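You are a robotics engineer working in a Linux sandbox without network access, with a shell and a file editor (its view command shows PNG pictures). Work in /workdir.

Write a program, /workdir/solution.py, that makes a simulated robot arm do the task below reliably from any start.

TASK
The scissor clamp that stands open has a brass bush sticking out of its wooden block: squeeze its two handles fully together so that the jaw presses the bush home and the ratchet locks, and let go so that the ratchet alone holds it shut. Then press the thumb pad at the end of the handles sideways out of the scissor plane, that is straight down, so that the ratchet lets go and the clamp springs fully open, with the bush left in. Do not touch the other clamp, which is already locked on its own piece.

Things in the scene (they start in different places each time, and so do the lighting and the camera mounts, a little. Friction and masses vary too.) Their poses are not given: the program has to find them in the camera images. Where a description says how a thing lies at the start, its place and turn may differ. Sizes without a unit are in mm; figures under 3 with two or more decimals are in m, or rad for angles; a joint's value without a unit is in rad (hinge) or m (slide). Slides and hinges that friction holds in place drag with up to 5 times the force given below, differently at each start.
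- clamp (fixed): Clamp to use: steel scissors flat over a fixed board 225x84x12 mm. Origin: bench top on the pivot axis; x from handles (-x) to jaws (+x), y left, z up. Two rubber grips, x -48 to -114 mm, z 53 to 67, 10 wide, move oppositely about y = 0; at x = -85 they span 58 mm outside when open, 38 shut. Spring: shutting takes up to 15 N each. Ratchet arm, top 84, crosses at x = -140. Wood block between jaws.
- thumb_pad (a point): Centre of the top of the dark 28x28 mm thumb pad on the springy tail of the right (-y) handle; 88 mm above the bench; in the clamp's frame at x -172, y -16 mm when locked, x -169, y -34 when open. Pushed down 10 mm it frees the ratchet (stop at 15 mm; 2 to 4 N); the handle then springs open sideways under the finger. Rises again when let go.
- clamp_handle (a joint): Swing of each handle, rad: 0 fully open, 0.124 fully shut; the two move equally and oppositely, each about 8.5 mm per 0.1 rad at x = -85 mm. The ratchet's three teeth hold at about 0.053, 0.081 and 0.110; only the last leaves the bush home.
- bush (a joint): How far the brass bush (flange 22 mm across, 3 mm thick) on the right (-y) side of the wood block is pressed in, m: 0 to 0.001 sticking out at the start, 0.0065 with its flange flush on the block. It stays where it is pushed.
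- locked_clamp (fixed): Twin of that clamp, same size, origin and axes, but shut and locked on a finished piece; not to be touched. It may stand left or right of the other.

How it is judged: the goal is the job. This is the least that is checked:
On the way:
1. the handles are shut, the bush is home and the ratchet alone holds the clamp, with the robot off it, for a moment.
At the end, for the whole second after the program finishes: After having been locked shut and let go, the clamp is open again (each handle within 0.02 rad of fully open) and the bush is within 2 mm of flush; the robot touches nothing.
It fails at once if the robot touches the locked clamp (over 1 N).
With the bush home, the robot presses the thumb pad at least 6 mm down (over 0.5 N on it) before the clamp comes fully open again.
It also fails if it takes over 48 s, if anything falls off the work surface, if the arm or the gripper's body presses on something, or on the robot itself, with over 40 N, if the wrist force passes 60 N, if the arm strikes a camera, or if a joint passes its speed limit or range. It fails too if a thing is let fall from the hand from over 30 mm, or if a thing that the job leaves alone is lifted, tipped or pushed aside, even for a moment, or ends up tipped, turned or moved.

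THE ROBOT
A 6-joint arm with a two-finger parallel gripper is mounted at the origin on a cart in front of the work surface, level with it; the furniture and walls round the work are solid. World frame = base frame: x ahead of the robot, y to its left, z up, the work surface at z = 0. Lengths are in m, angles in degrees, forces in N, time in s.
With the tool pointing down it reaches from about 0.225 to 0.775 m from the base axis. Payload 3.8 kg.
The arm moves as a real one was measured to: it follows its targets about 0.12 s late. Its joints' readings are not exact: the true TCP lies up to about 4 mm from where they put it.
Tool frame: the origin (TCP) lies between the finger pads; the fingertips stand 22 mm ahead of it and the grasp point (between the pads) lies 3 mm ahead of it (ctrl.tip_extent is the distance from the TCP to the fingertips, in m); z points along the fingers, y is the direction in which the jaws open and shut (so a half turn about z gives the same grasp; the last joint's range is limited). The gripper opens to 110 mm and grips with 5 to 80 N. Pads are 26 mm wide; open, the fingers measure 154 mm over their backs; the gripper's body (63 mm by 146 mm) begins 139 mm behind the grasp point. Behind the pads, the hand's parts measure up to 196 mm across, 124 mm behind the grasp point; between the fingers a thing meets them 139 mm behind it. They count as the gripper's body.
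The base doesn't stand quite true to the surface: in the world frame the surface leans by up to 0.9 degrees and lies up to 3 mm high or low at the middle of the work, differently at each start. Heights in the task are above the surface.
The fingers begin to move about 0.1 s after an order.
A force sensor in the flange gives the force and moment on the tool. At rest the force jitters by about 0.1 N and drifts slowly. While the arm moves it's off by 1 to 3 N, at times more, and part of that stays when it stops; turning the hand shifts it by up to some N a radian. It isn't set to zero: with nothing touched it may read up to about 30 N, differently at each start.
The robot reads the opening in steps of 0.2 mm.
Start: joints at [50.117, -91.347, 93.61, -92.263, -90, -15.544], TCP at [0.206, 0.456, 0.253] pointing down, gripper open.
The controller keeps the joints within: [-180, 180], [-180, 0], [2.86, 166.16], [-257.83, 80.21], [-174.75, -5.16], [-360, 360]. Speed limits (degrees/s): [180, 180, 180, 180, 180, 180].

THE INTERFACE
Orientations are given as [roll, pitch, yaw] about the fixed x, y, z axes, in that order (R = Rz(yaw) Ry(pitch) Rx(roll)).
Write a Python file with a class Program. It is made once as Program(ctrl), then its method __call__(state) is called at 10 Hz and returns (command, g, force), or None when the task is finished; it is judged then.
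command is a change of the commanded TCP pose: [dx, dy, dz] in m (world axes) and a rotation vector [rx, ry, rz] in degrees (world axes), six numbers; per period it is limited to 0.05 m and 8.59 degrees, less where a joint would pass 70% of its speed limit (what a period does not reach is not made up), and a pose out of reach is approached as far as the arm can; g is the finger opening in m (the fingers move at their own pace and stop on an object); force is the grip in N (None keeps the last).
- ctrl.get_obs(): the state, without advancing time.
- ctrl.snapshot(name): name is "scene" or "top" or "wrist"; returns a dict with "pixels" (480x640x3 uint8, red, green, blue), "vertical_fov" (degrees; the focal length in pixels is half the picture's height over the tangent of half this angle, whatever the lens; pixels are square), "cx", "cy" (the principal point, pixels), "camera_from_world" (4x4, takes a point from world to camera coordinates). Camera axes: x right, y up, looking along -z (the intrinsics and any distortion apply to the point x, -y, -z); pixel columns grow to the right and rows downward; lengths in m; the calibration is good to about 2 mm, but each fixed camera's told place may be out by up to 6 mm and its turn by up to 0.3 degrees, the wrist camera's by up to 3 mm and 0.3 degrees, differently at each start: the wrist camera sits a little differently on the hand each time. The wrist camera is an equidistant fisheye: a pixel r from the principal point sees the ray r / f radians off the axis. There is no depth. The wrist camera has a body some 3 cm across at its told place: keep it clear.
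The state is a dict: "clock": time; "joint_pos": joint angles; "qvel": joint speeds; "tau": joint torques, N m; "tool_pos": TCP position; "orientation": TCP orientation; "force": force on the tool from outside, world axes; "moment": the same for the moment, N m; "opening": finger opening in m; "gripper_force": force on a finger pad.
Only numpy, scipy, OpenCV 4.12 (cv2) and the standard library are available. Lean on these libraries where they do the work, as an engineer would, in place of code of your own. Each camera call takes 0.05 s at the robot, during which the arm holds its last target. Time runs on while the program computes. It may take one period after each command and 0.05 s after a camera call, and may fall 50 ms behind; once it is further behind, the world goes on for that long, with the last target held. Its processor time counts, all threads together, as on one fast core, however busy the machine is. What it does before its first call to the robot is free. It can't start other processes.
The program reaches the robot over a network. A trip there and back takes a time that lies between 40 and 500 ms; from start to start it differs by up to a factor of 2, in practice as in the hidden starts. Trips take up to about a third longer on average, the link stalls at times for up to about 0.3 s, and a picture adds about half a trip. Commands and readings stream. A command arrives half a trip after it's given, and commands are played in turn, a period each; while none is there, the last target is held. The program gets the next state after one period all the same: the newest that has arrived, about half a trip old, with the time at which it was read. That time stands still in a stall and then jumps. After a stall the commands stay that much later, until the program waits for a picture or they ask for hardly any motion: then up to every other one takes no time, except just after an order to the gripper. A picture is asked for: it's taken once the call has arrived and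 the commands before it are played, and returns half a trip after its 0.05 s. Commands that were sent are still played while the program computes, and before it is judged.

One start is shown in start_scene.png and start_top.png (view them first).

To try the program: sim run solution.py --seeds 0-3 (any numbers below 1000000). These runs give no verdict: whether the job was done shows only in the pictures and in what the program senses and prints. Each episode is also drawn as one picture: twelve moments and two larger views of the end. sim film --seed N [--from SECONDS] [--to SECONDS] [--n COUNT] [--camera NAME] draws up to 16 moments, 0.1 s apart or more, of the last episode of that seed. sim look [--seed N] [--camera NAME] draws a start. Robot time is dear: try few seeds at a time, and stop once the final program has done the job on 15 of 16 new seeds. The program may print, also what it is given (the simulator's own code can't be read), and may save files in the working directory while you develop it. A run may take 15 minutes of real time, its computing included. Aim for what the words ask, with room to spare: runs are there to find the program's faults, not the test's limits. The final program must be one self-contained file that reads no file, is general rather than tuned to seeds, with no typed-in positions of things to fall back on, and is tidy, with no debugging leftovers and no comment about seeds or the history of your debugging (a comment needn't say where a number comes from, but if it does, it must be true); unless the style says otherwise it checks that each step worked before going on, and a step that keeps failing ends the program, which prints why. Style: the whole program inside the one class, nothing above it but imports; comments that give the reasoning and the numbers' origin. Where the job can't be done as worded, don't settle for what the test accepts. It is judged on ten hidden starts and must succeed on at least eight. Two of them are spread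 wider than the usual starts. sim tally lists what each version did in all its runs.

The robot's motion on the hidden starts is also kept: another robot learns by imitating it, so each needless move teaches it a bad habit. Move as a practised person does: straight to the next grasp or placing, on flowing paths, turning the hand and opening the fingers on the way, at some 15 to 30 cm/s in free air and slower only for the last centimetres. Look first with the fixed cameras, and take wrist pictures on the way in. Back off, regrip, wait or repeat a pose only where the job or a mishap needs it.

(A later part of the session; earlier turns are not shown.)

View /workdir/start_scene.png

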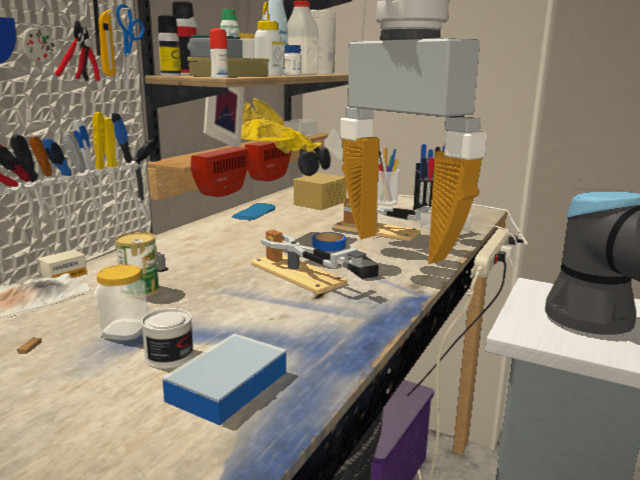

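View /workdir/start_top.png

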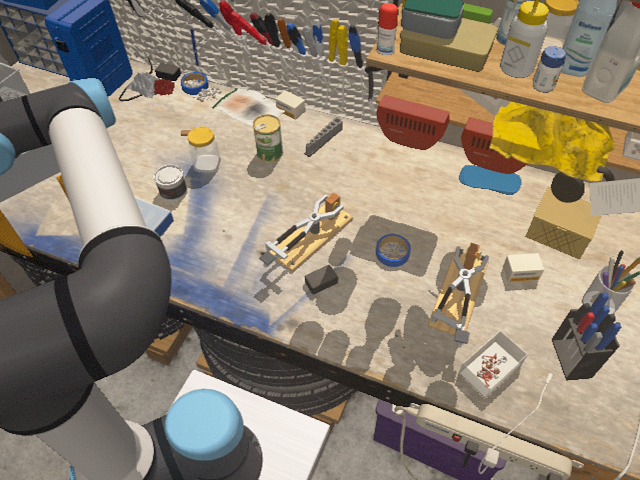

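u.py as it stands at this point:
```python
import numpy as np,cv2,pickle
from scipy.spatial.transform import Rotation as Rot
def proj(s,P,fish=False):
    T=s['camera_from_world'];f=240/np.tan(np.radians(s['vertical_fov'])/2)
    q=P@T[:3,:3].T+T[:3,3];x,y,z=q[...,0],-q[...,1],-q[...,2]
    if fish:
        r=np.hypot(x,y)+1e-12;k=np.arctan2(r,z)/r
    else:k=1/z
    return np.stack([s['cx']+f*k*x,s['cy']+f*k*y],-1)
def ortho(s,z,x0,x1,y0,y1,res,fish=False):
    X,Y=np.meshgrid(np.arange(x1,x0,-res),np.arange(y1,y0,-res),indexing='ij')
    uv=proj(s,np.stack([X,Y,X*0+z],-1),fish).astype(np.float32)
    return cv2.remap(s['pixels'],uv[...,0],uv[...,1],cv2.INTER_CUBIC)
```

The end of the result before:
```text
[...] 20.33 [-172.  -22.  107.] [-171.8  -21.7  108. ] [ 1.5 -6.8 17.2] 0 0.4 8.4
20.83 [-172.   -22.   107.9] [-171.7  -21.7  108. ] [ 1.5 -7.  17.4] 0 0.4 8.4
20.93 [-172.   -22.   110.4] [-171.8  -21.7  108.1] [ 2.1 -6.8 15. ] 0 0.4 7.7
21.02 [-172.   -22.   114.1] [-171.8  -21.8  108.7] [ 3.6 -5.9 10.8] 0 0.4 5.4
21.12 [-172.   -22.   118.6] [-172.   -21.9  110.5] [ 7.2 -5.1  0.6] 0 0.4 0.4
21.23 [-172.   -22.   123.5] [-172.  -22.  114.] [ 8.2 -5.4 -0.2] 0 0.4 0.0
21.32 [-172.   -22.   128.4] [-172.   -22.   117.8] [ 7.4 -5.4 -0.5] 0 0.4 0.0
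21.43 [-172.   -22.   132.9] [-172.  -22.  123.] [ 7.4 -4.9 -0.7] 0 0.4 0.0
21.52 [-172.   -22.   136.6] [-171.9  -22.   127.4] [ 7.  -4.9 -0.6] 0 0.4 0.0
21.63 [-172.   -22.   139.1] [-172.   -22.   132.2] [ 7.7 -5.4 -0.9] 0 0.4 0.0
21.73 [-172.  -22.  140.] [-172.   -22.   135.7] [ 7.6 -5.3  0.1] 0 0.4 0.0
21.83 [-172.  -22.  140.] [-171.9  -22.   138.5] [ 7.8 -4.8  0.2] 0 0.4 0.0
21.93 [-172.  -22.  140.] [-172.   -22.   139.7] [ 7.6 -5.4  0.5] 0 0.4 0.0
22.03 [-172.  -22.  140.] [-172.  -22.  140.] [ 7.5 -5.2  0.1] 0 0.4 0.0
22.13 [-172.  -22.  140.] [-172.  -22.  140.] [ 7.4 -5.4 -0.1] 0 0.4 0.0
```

```bash
cd /workdir; python3 -c "
import cv2,numpy as np
def m(ns,o):
    I=[cv2.imread(f'data/{n}.png') for n in ns]
    cv2.imwrite(o,np.vstack([np.hstack(I[i:i+2]) for i in range(0,len(I),2)]))
m(['left_wrist','right_wrist','back_wrist','above_wrist','down_wrist','shut_wrist'],'m.png')
m(['rel_wrist','up_wrist','overpad_wrist','pressed_wrist','end_wrist','pressed_scene'],'m2.png')
"
```

View /workdir/m.png

View /workdir/m2.png

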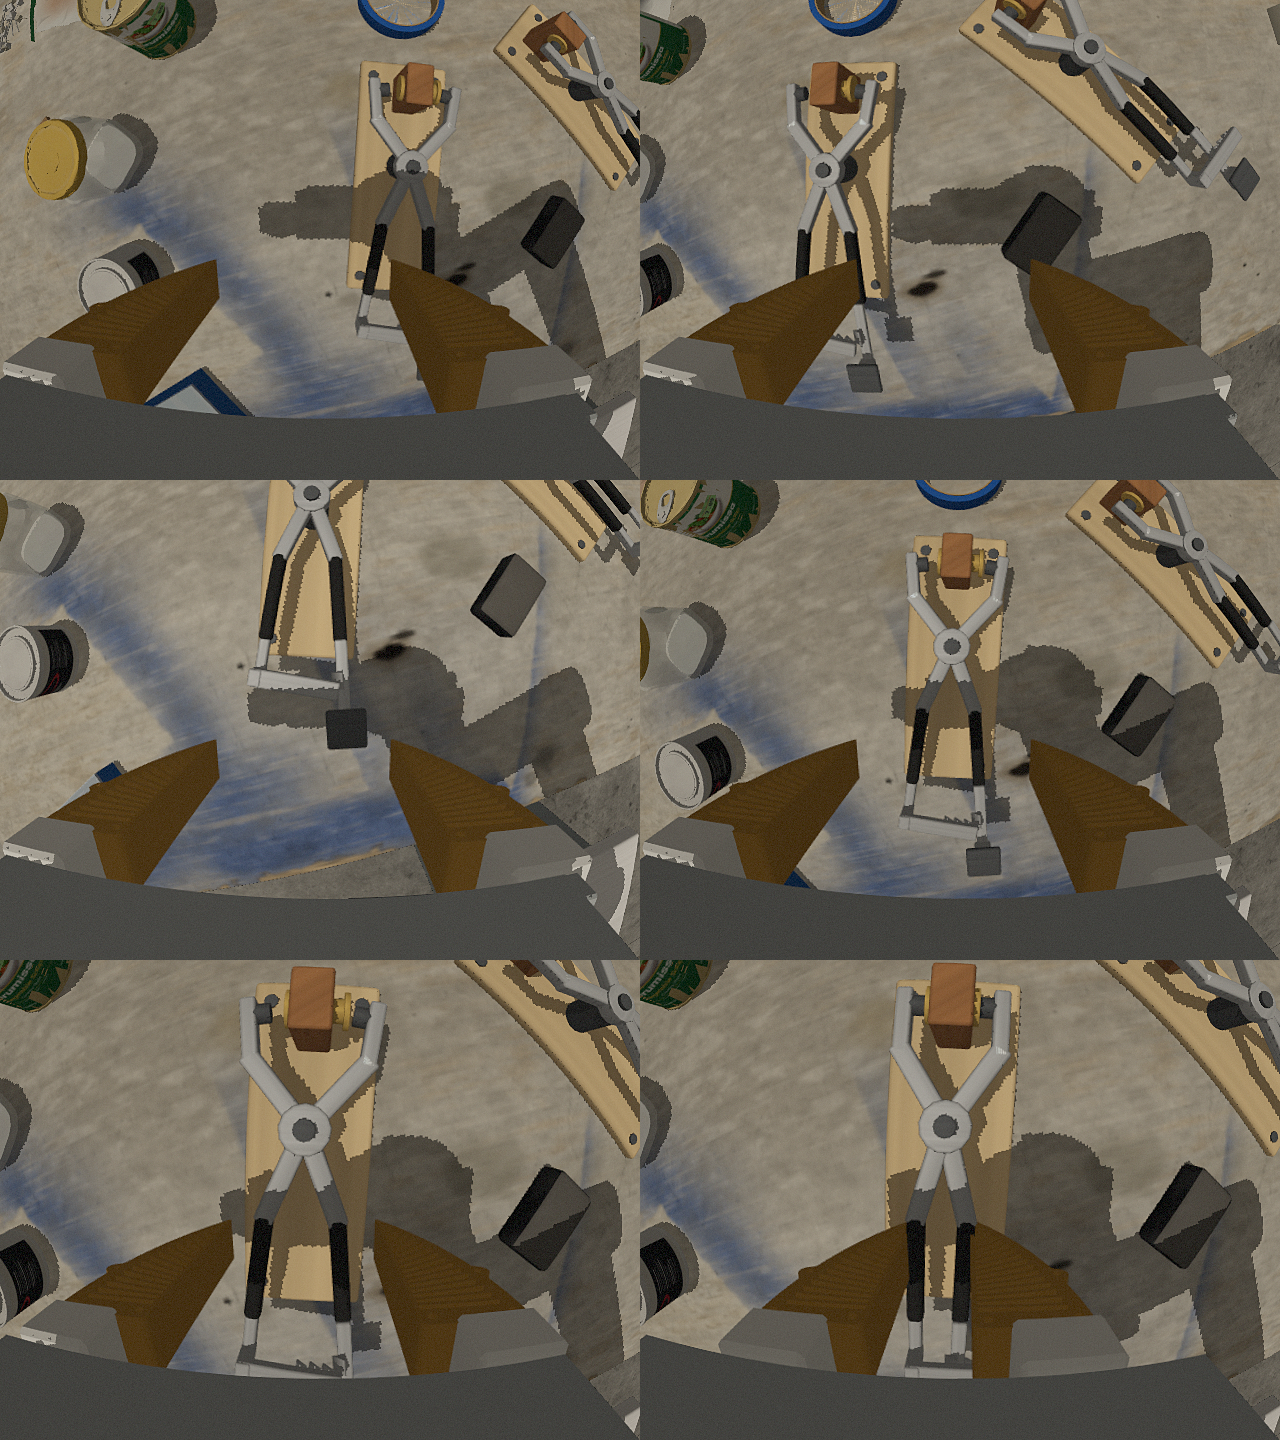

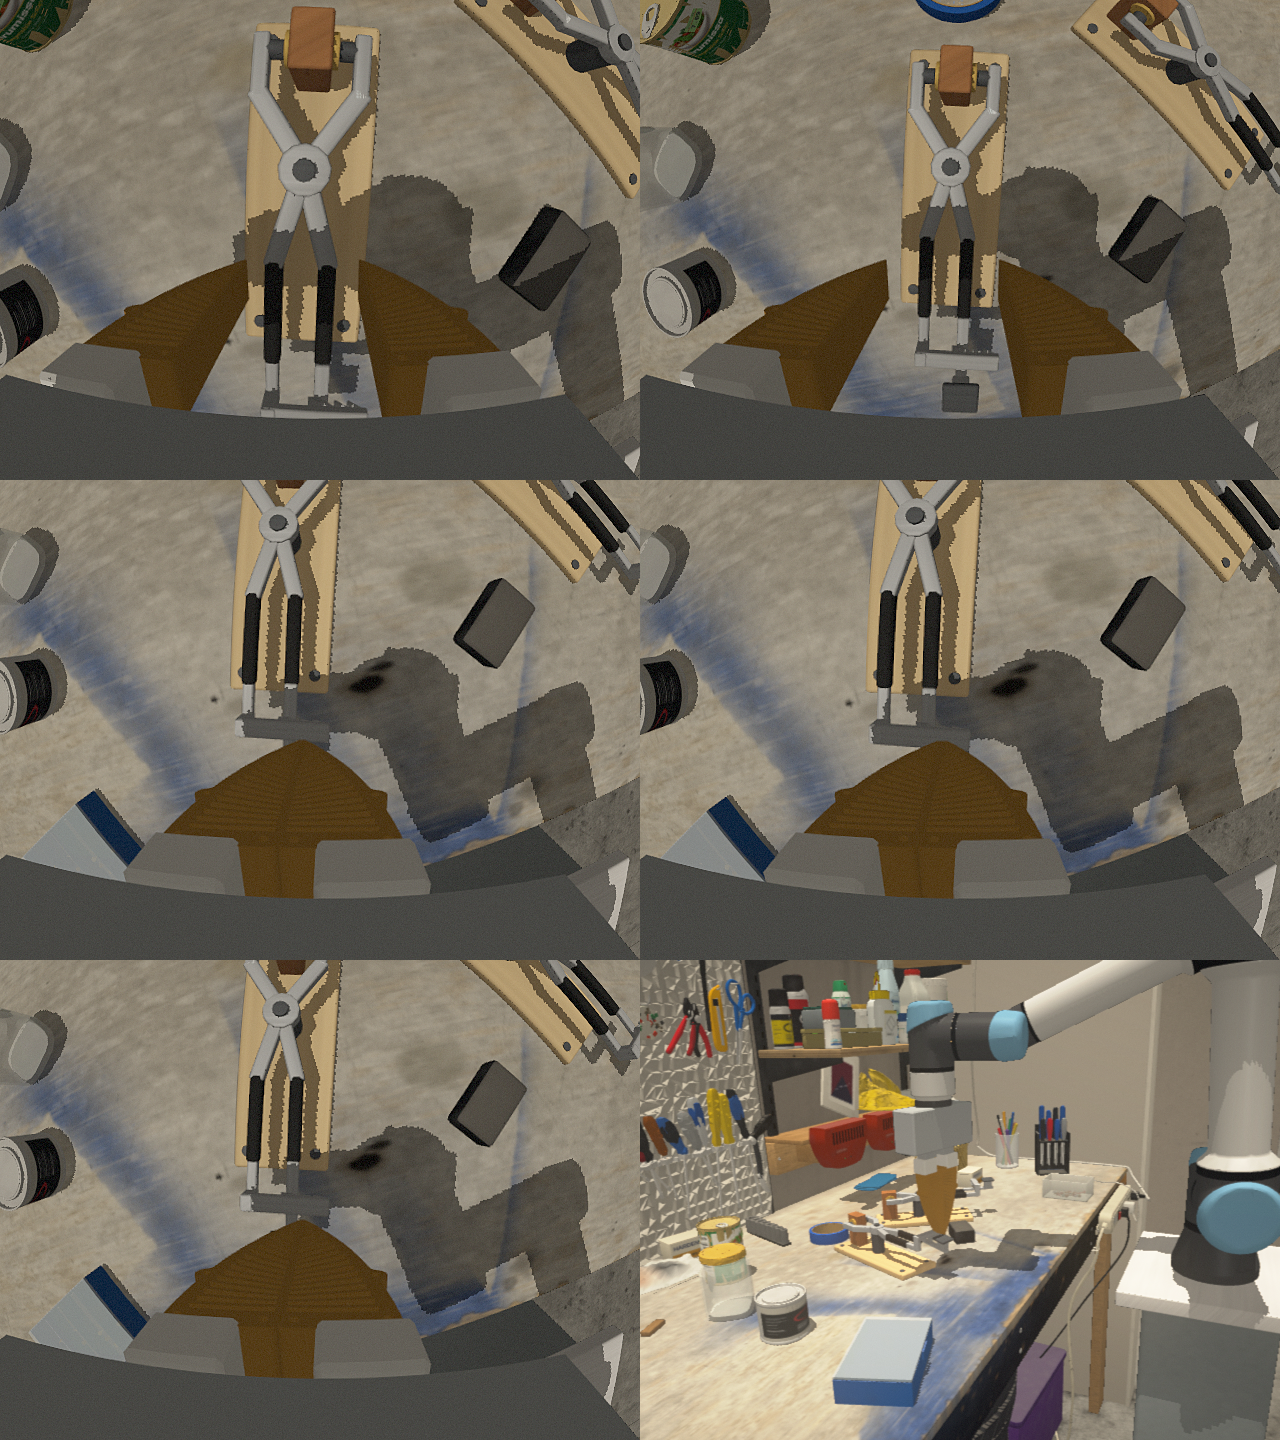

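```bash
cd /workdir; cat > tri.py <<'E'
from u import *
from scipy.optimize import least_squares
np.set_printoptions(precision=1,suppress=True,linewidth=200)
P,L=pickle.load(open('data/ex1.pkl','rb'))
S={t:s for t,n,s,o in P if n=='wrist'}
def tri(obs):
    r=least_squares(lambda p:np.concatenate([proj(S[k],p,True)-v for k,v in obs.items()]),[.6,.18,.06]);return r.x*1000,r.fun
if __name__=='__main__':
  print(tri(dict(left=(413,166),right=(183,171),back=(312,12),above=(312,166),down=(304,169),up=(310,167),overpad=(278,42))))
  print(tri(dict(right=(224.5,376),back=(346.5,248),above=(343.5,380))))
  I=[cv2.resize(S[k]['pixels'][y:y+h,x:x+w],None,fx=4,fy=4,interpolation=cv2.INTER_CUBIC) for k,x,y,w,h in (('above',250,40,130,370),('up',250,40,130,370),('back',240,0,140,370))]
  cv2.imwrite('m.png',np.clip(np.hstack(I)[...,::-1]*1.4,0,255))
  I=[cv2.resize(S[k]['pixels'][y:y+h,x:x+w],None,fx=5,fy=5,interpolation=cv2.INTER_CUBIC) for k,x,y,w,h in (('start',150,240,310,130),('above',150,240,310,130))]
  cv2.imwrite('m2.png',np.clip(np.vstack(I)[...,::-1]*1.6,0,255))
E
python3 tri.py
```

View /workdir/m.png

View /workdir/m2.png

```text
(array([610.2, 183.7,  75.5]), array([ 0.5,  0.7,  0.1, -1.2, -0.5,  0.3, -0.1, -0. , -0.2,  0.5,  0.5, -0.4, -0.3, -0. ]))
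(array([439.5, 207.2,  89.6]), array([ 0.4,  0.4, -0.3, -0.3, -0. , -0. ]))
[ WARN:0@1.179] global loadsave.cpp:1063 imwrite_ Unsupported depth image for selected encoder is fallbacked to CV_8U.
```

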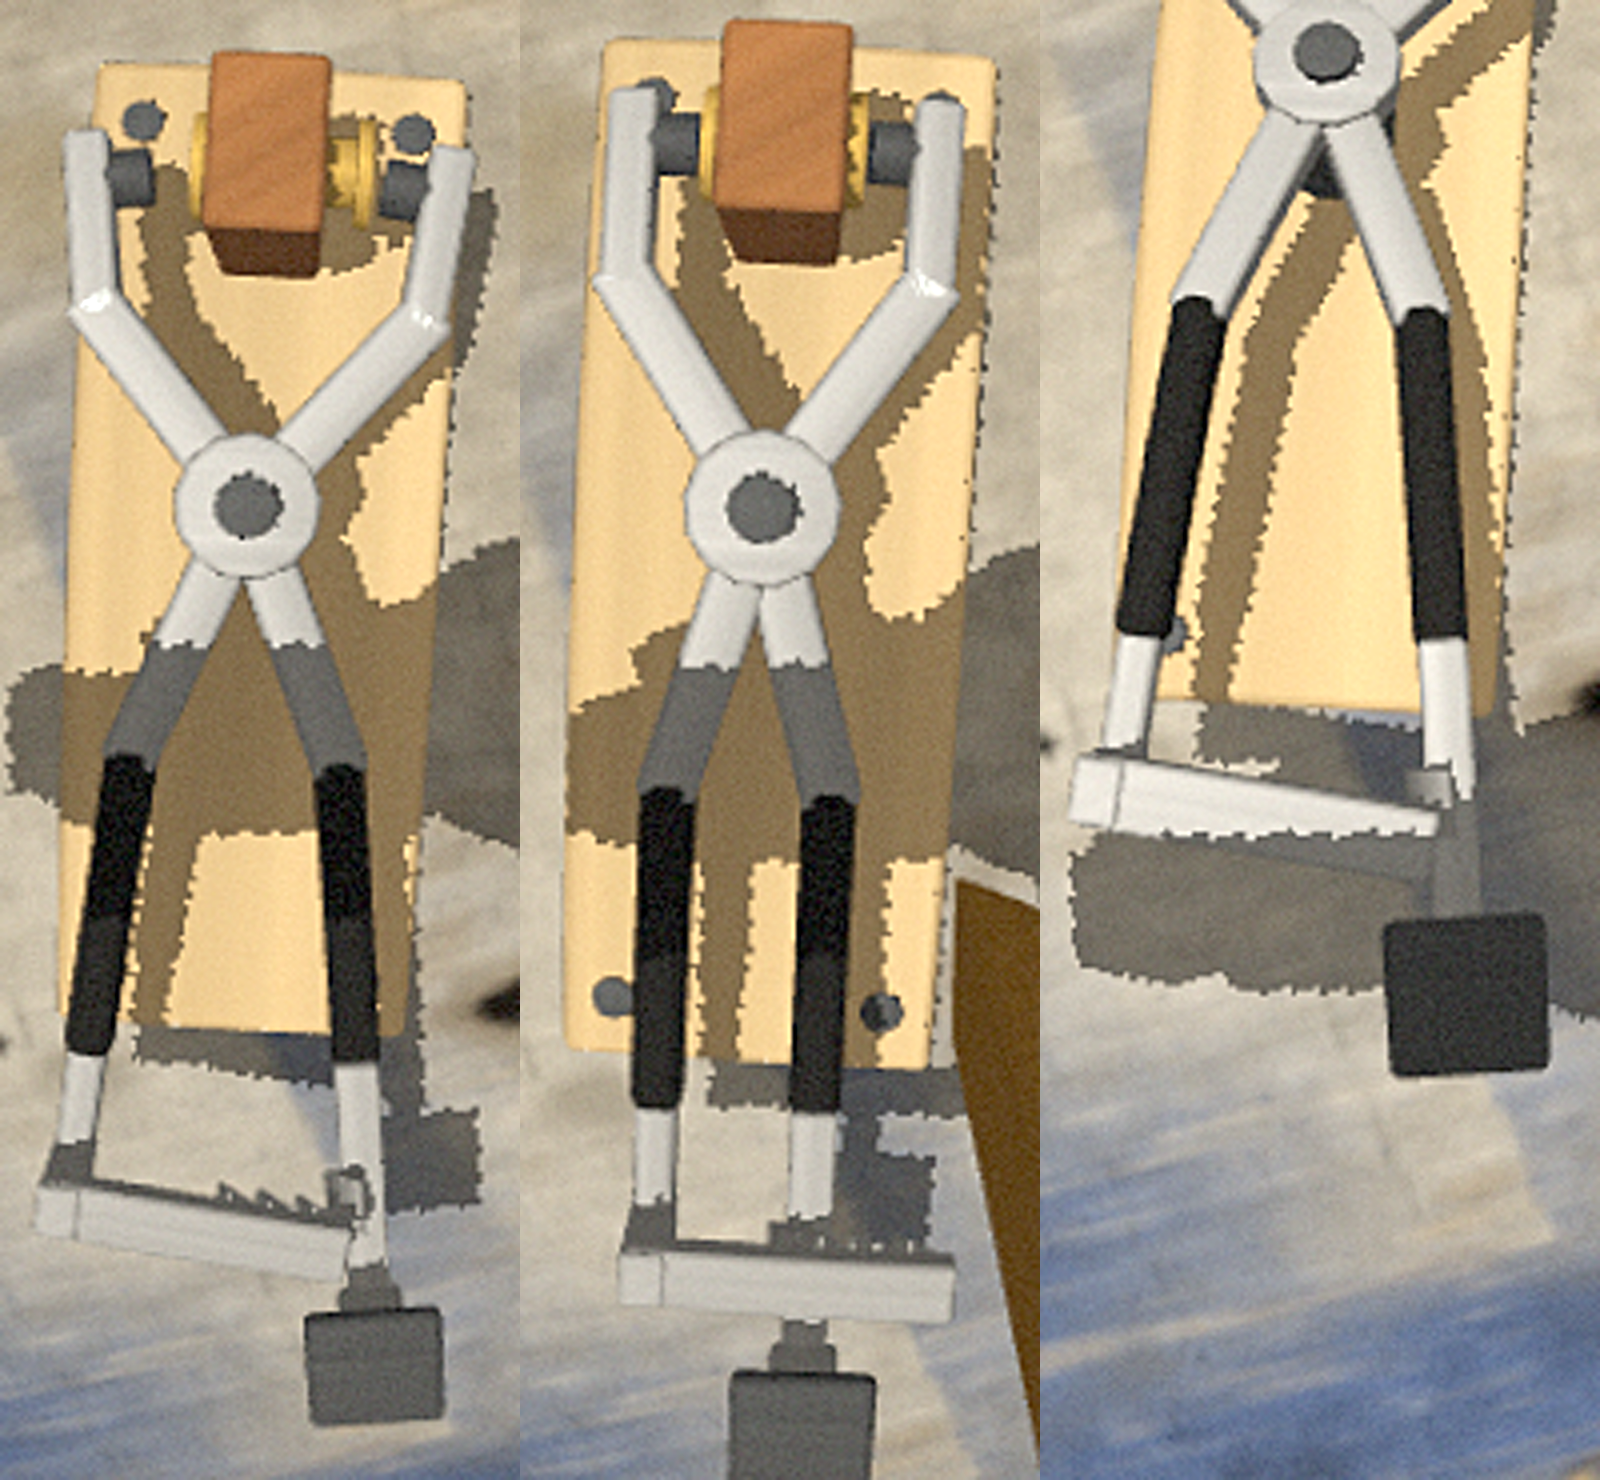

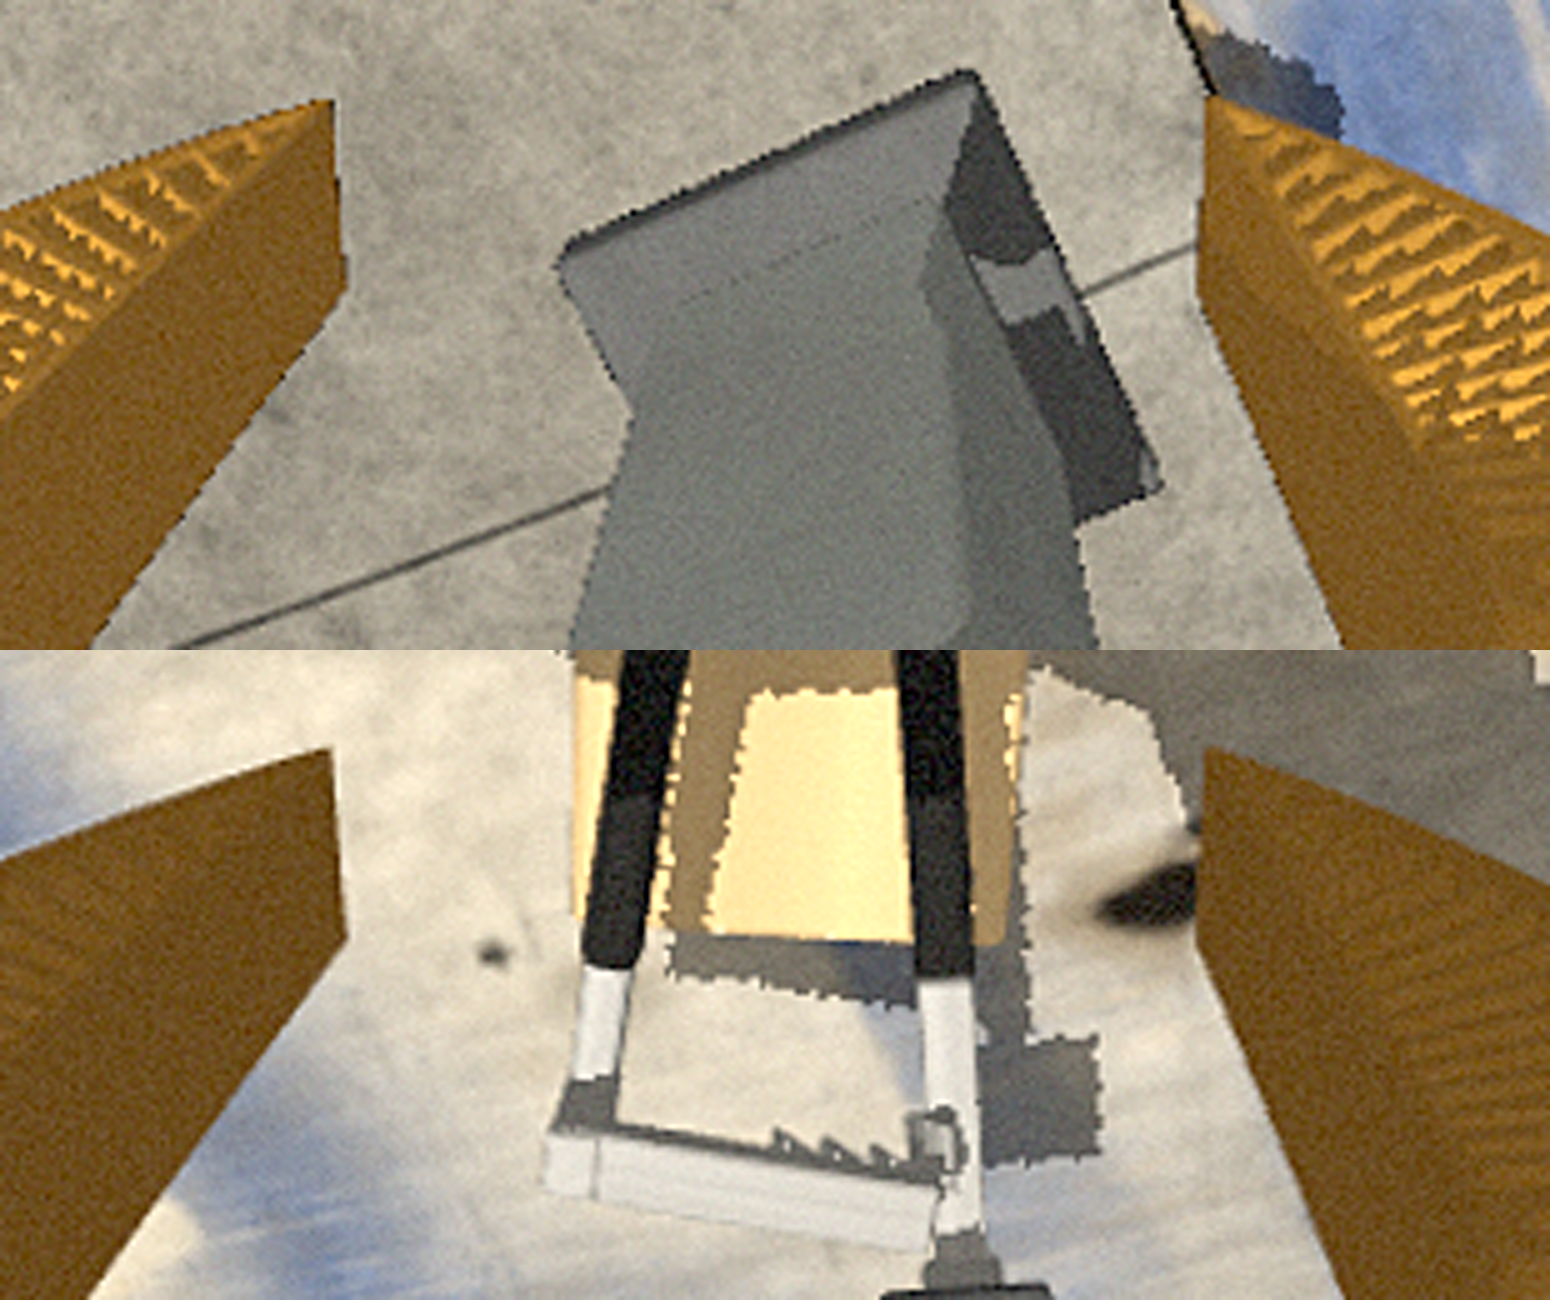

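```bash
cd /workdir; cat > meas.py <<'E'
from tri import *
o=np.array([.6102,.1837,.0016]);R=Rot.from_euler('z',-19.25,degrees=True).as_matrix()
def oc(s,z,x0=-195,x1=90,y=55,res=.2):
    X,Y=np.meshgrid(np.arange(x0,x1,res),np.arange(y,-y,-res))
    uv=proj(s,np.stack([X,Y,X*0+z],-1)/1000@R.T+o,True).astype(np.float32)
    I=np.clip(cv2.remap(s['pixels'],uv[...,0],uv[...,1],cv2.INTER_CUBIC)*1.4,0,255).astype(np.uint8)
    for x in range(-180,90,20): cv2.line(I,(int((x-x0)/res),0),(int((x-x0)/res),999),(0,255,0) if x==0 else (0,90,255),1)
    for yy in range(-40,50,20): cv2.line(I,(0,int((y-yy)/res)),(2000,int((y-yy)/res)),(0,90,255),1)
    return I
cv2.imwrite('m.png',np.vstack([oc(S['above'],65),oc(S['up'],65),oc(S['above'],80)])[...,::-1])
def c(p):return (p[0]/1000-o)@R*1000,p[1]
for k in ('left','right'):pass
I=[cv2.resize(S[k]['pixels'][y:y+h,x:x+w],None,fx=6,fy=6,interpolation=cv2.INTER_CUBIC) for k,x,y,w,h in (('left',350,50,120,150),('right',135,50,120,150))]
cv2.imwrite('m2.png',np.clip(np.hstack(I)[...,::-1]*1.4,0,255).astype(np.uint8))
st=[o_ for t,n,s,o_ in P if t=='above'][0]
Rt=Rot.from_euler('xyz',st['orientation'],degrees=True).as_matrix()
for sx in(-13,13):
  for sy in (-1,1):
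    print(sx,sy,proj(S['above'],st['tool_pos']+Rt@np.array([sx/1000,sy*st['opening']/2,.022]),True))
E
python3 meas.py
```

View /workdir/m.png

View /workdir/m2.png

```text
-13 -1 [390.1 255.6]
-13 1 [215.6 255.3]
13 -1 [388.2 294.8]
13 1 [218.9 293.6]
```

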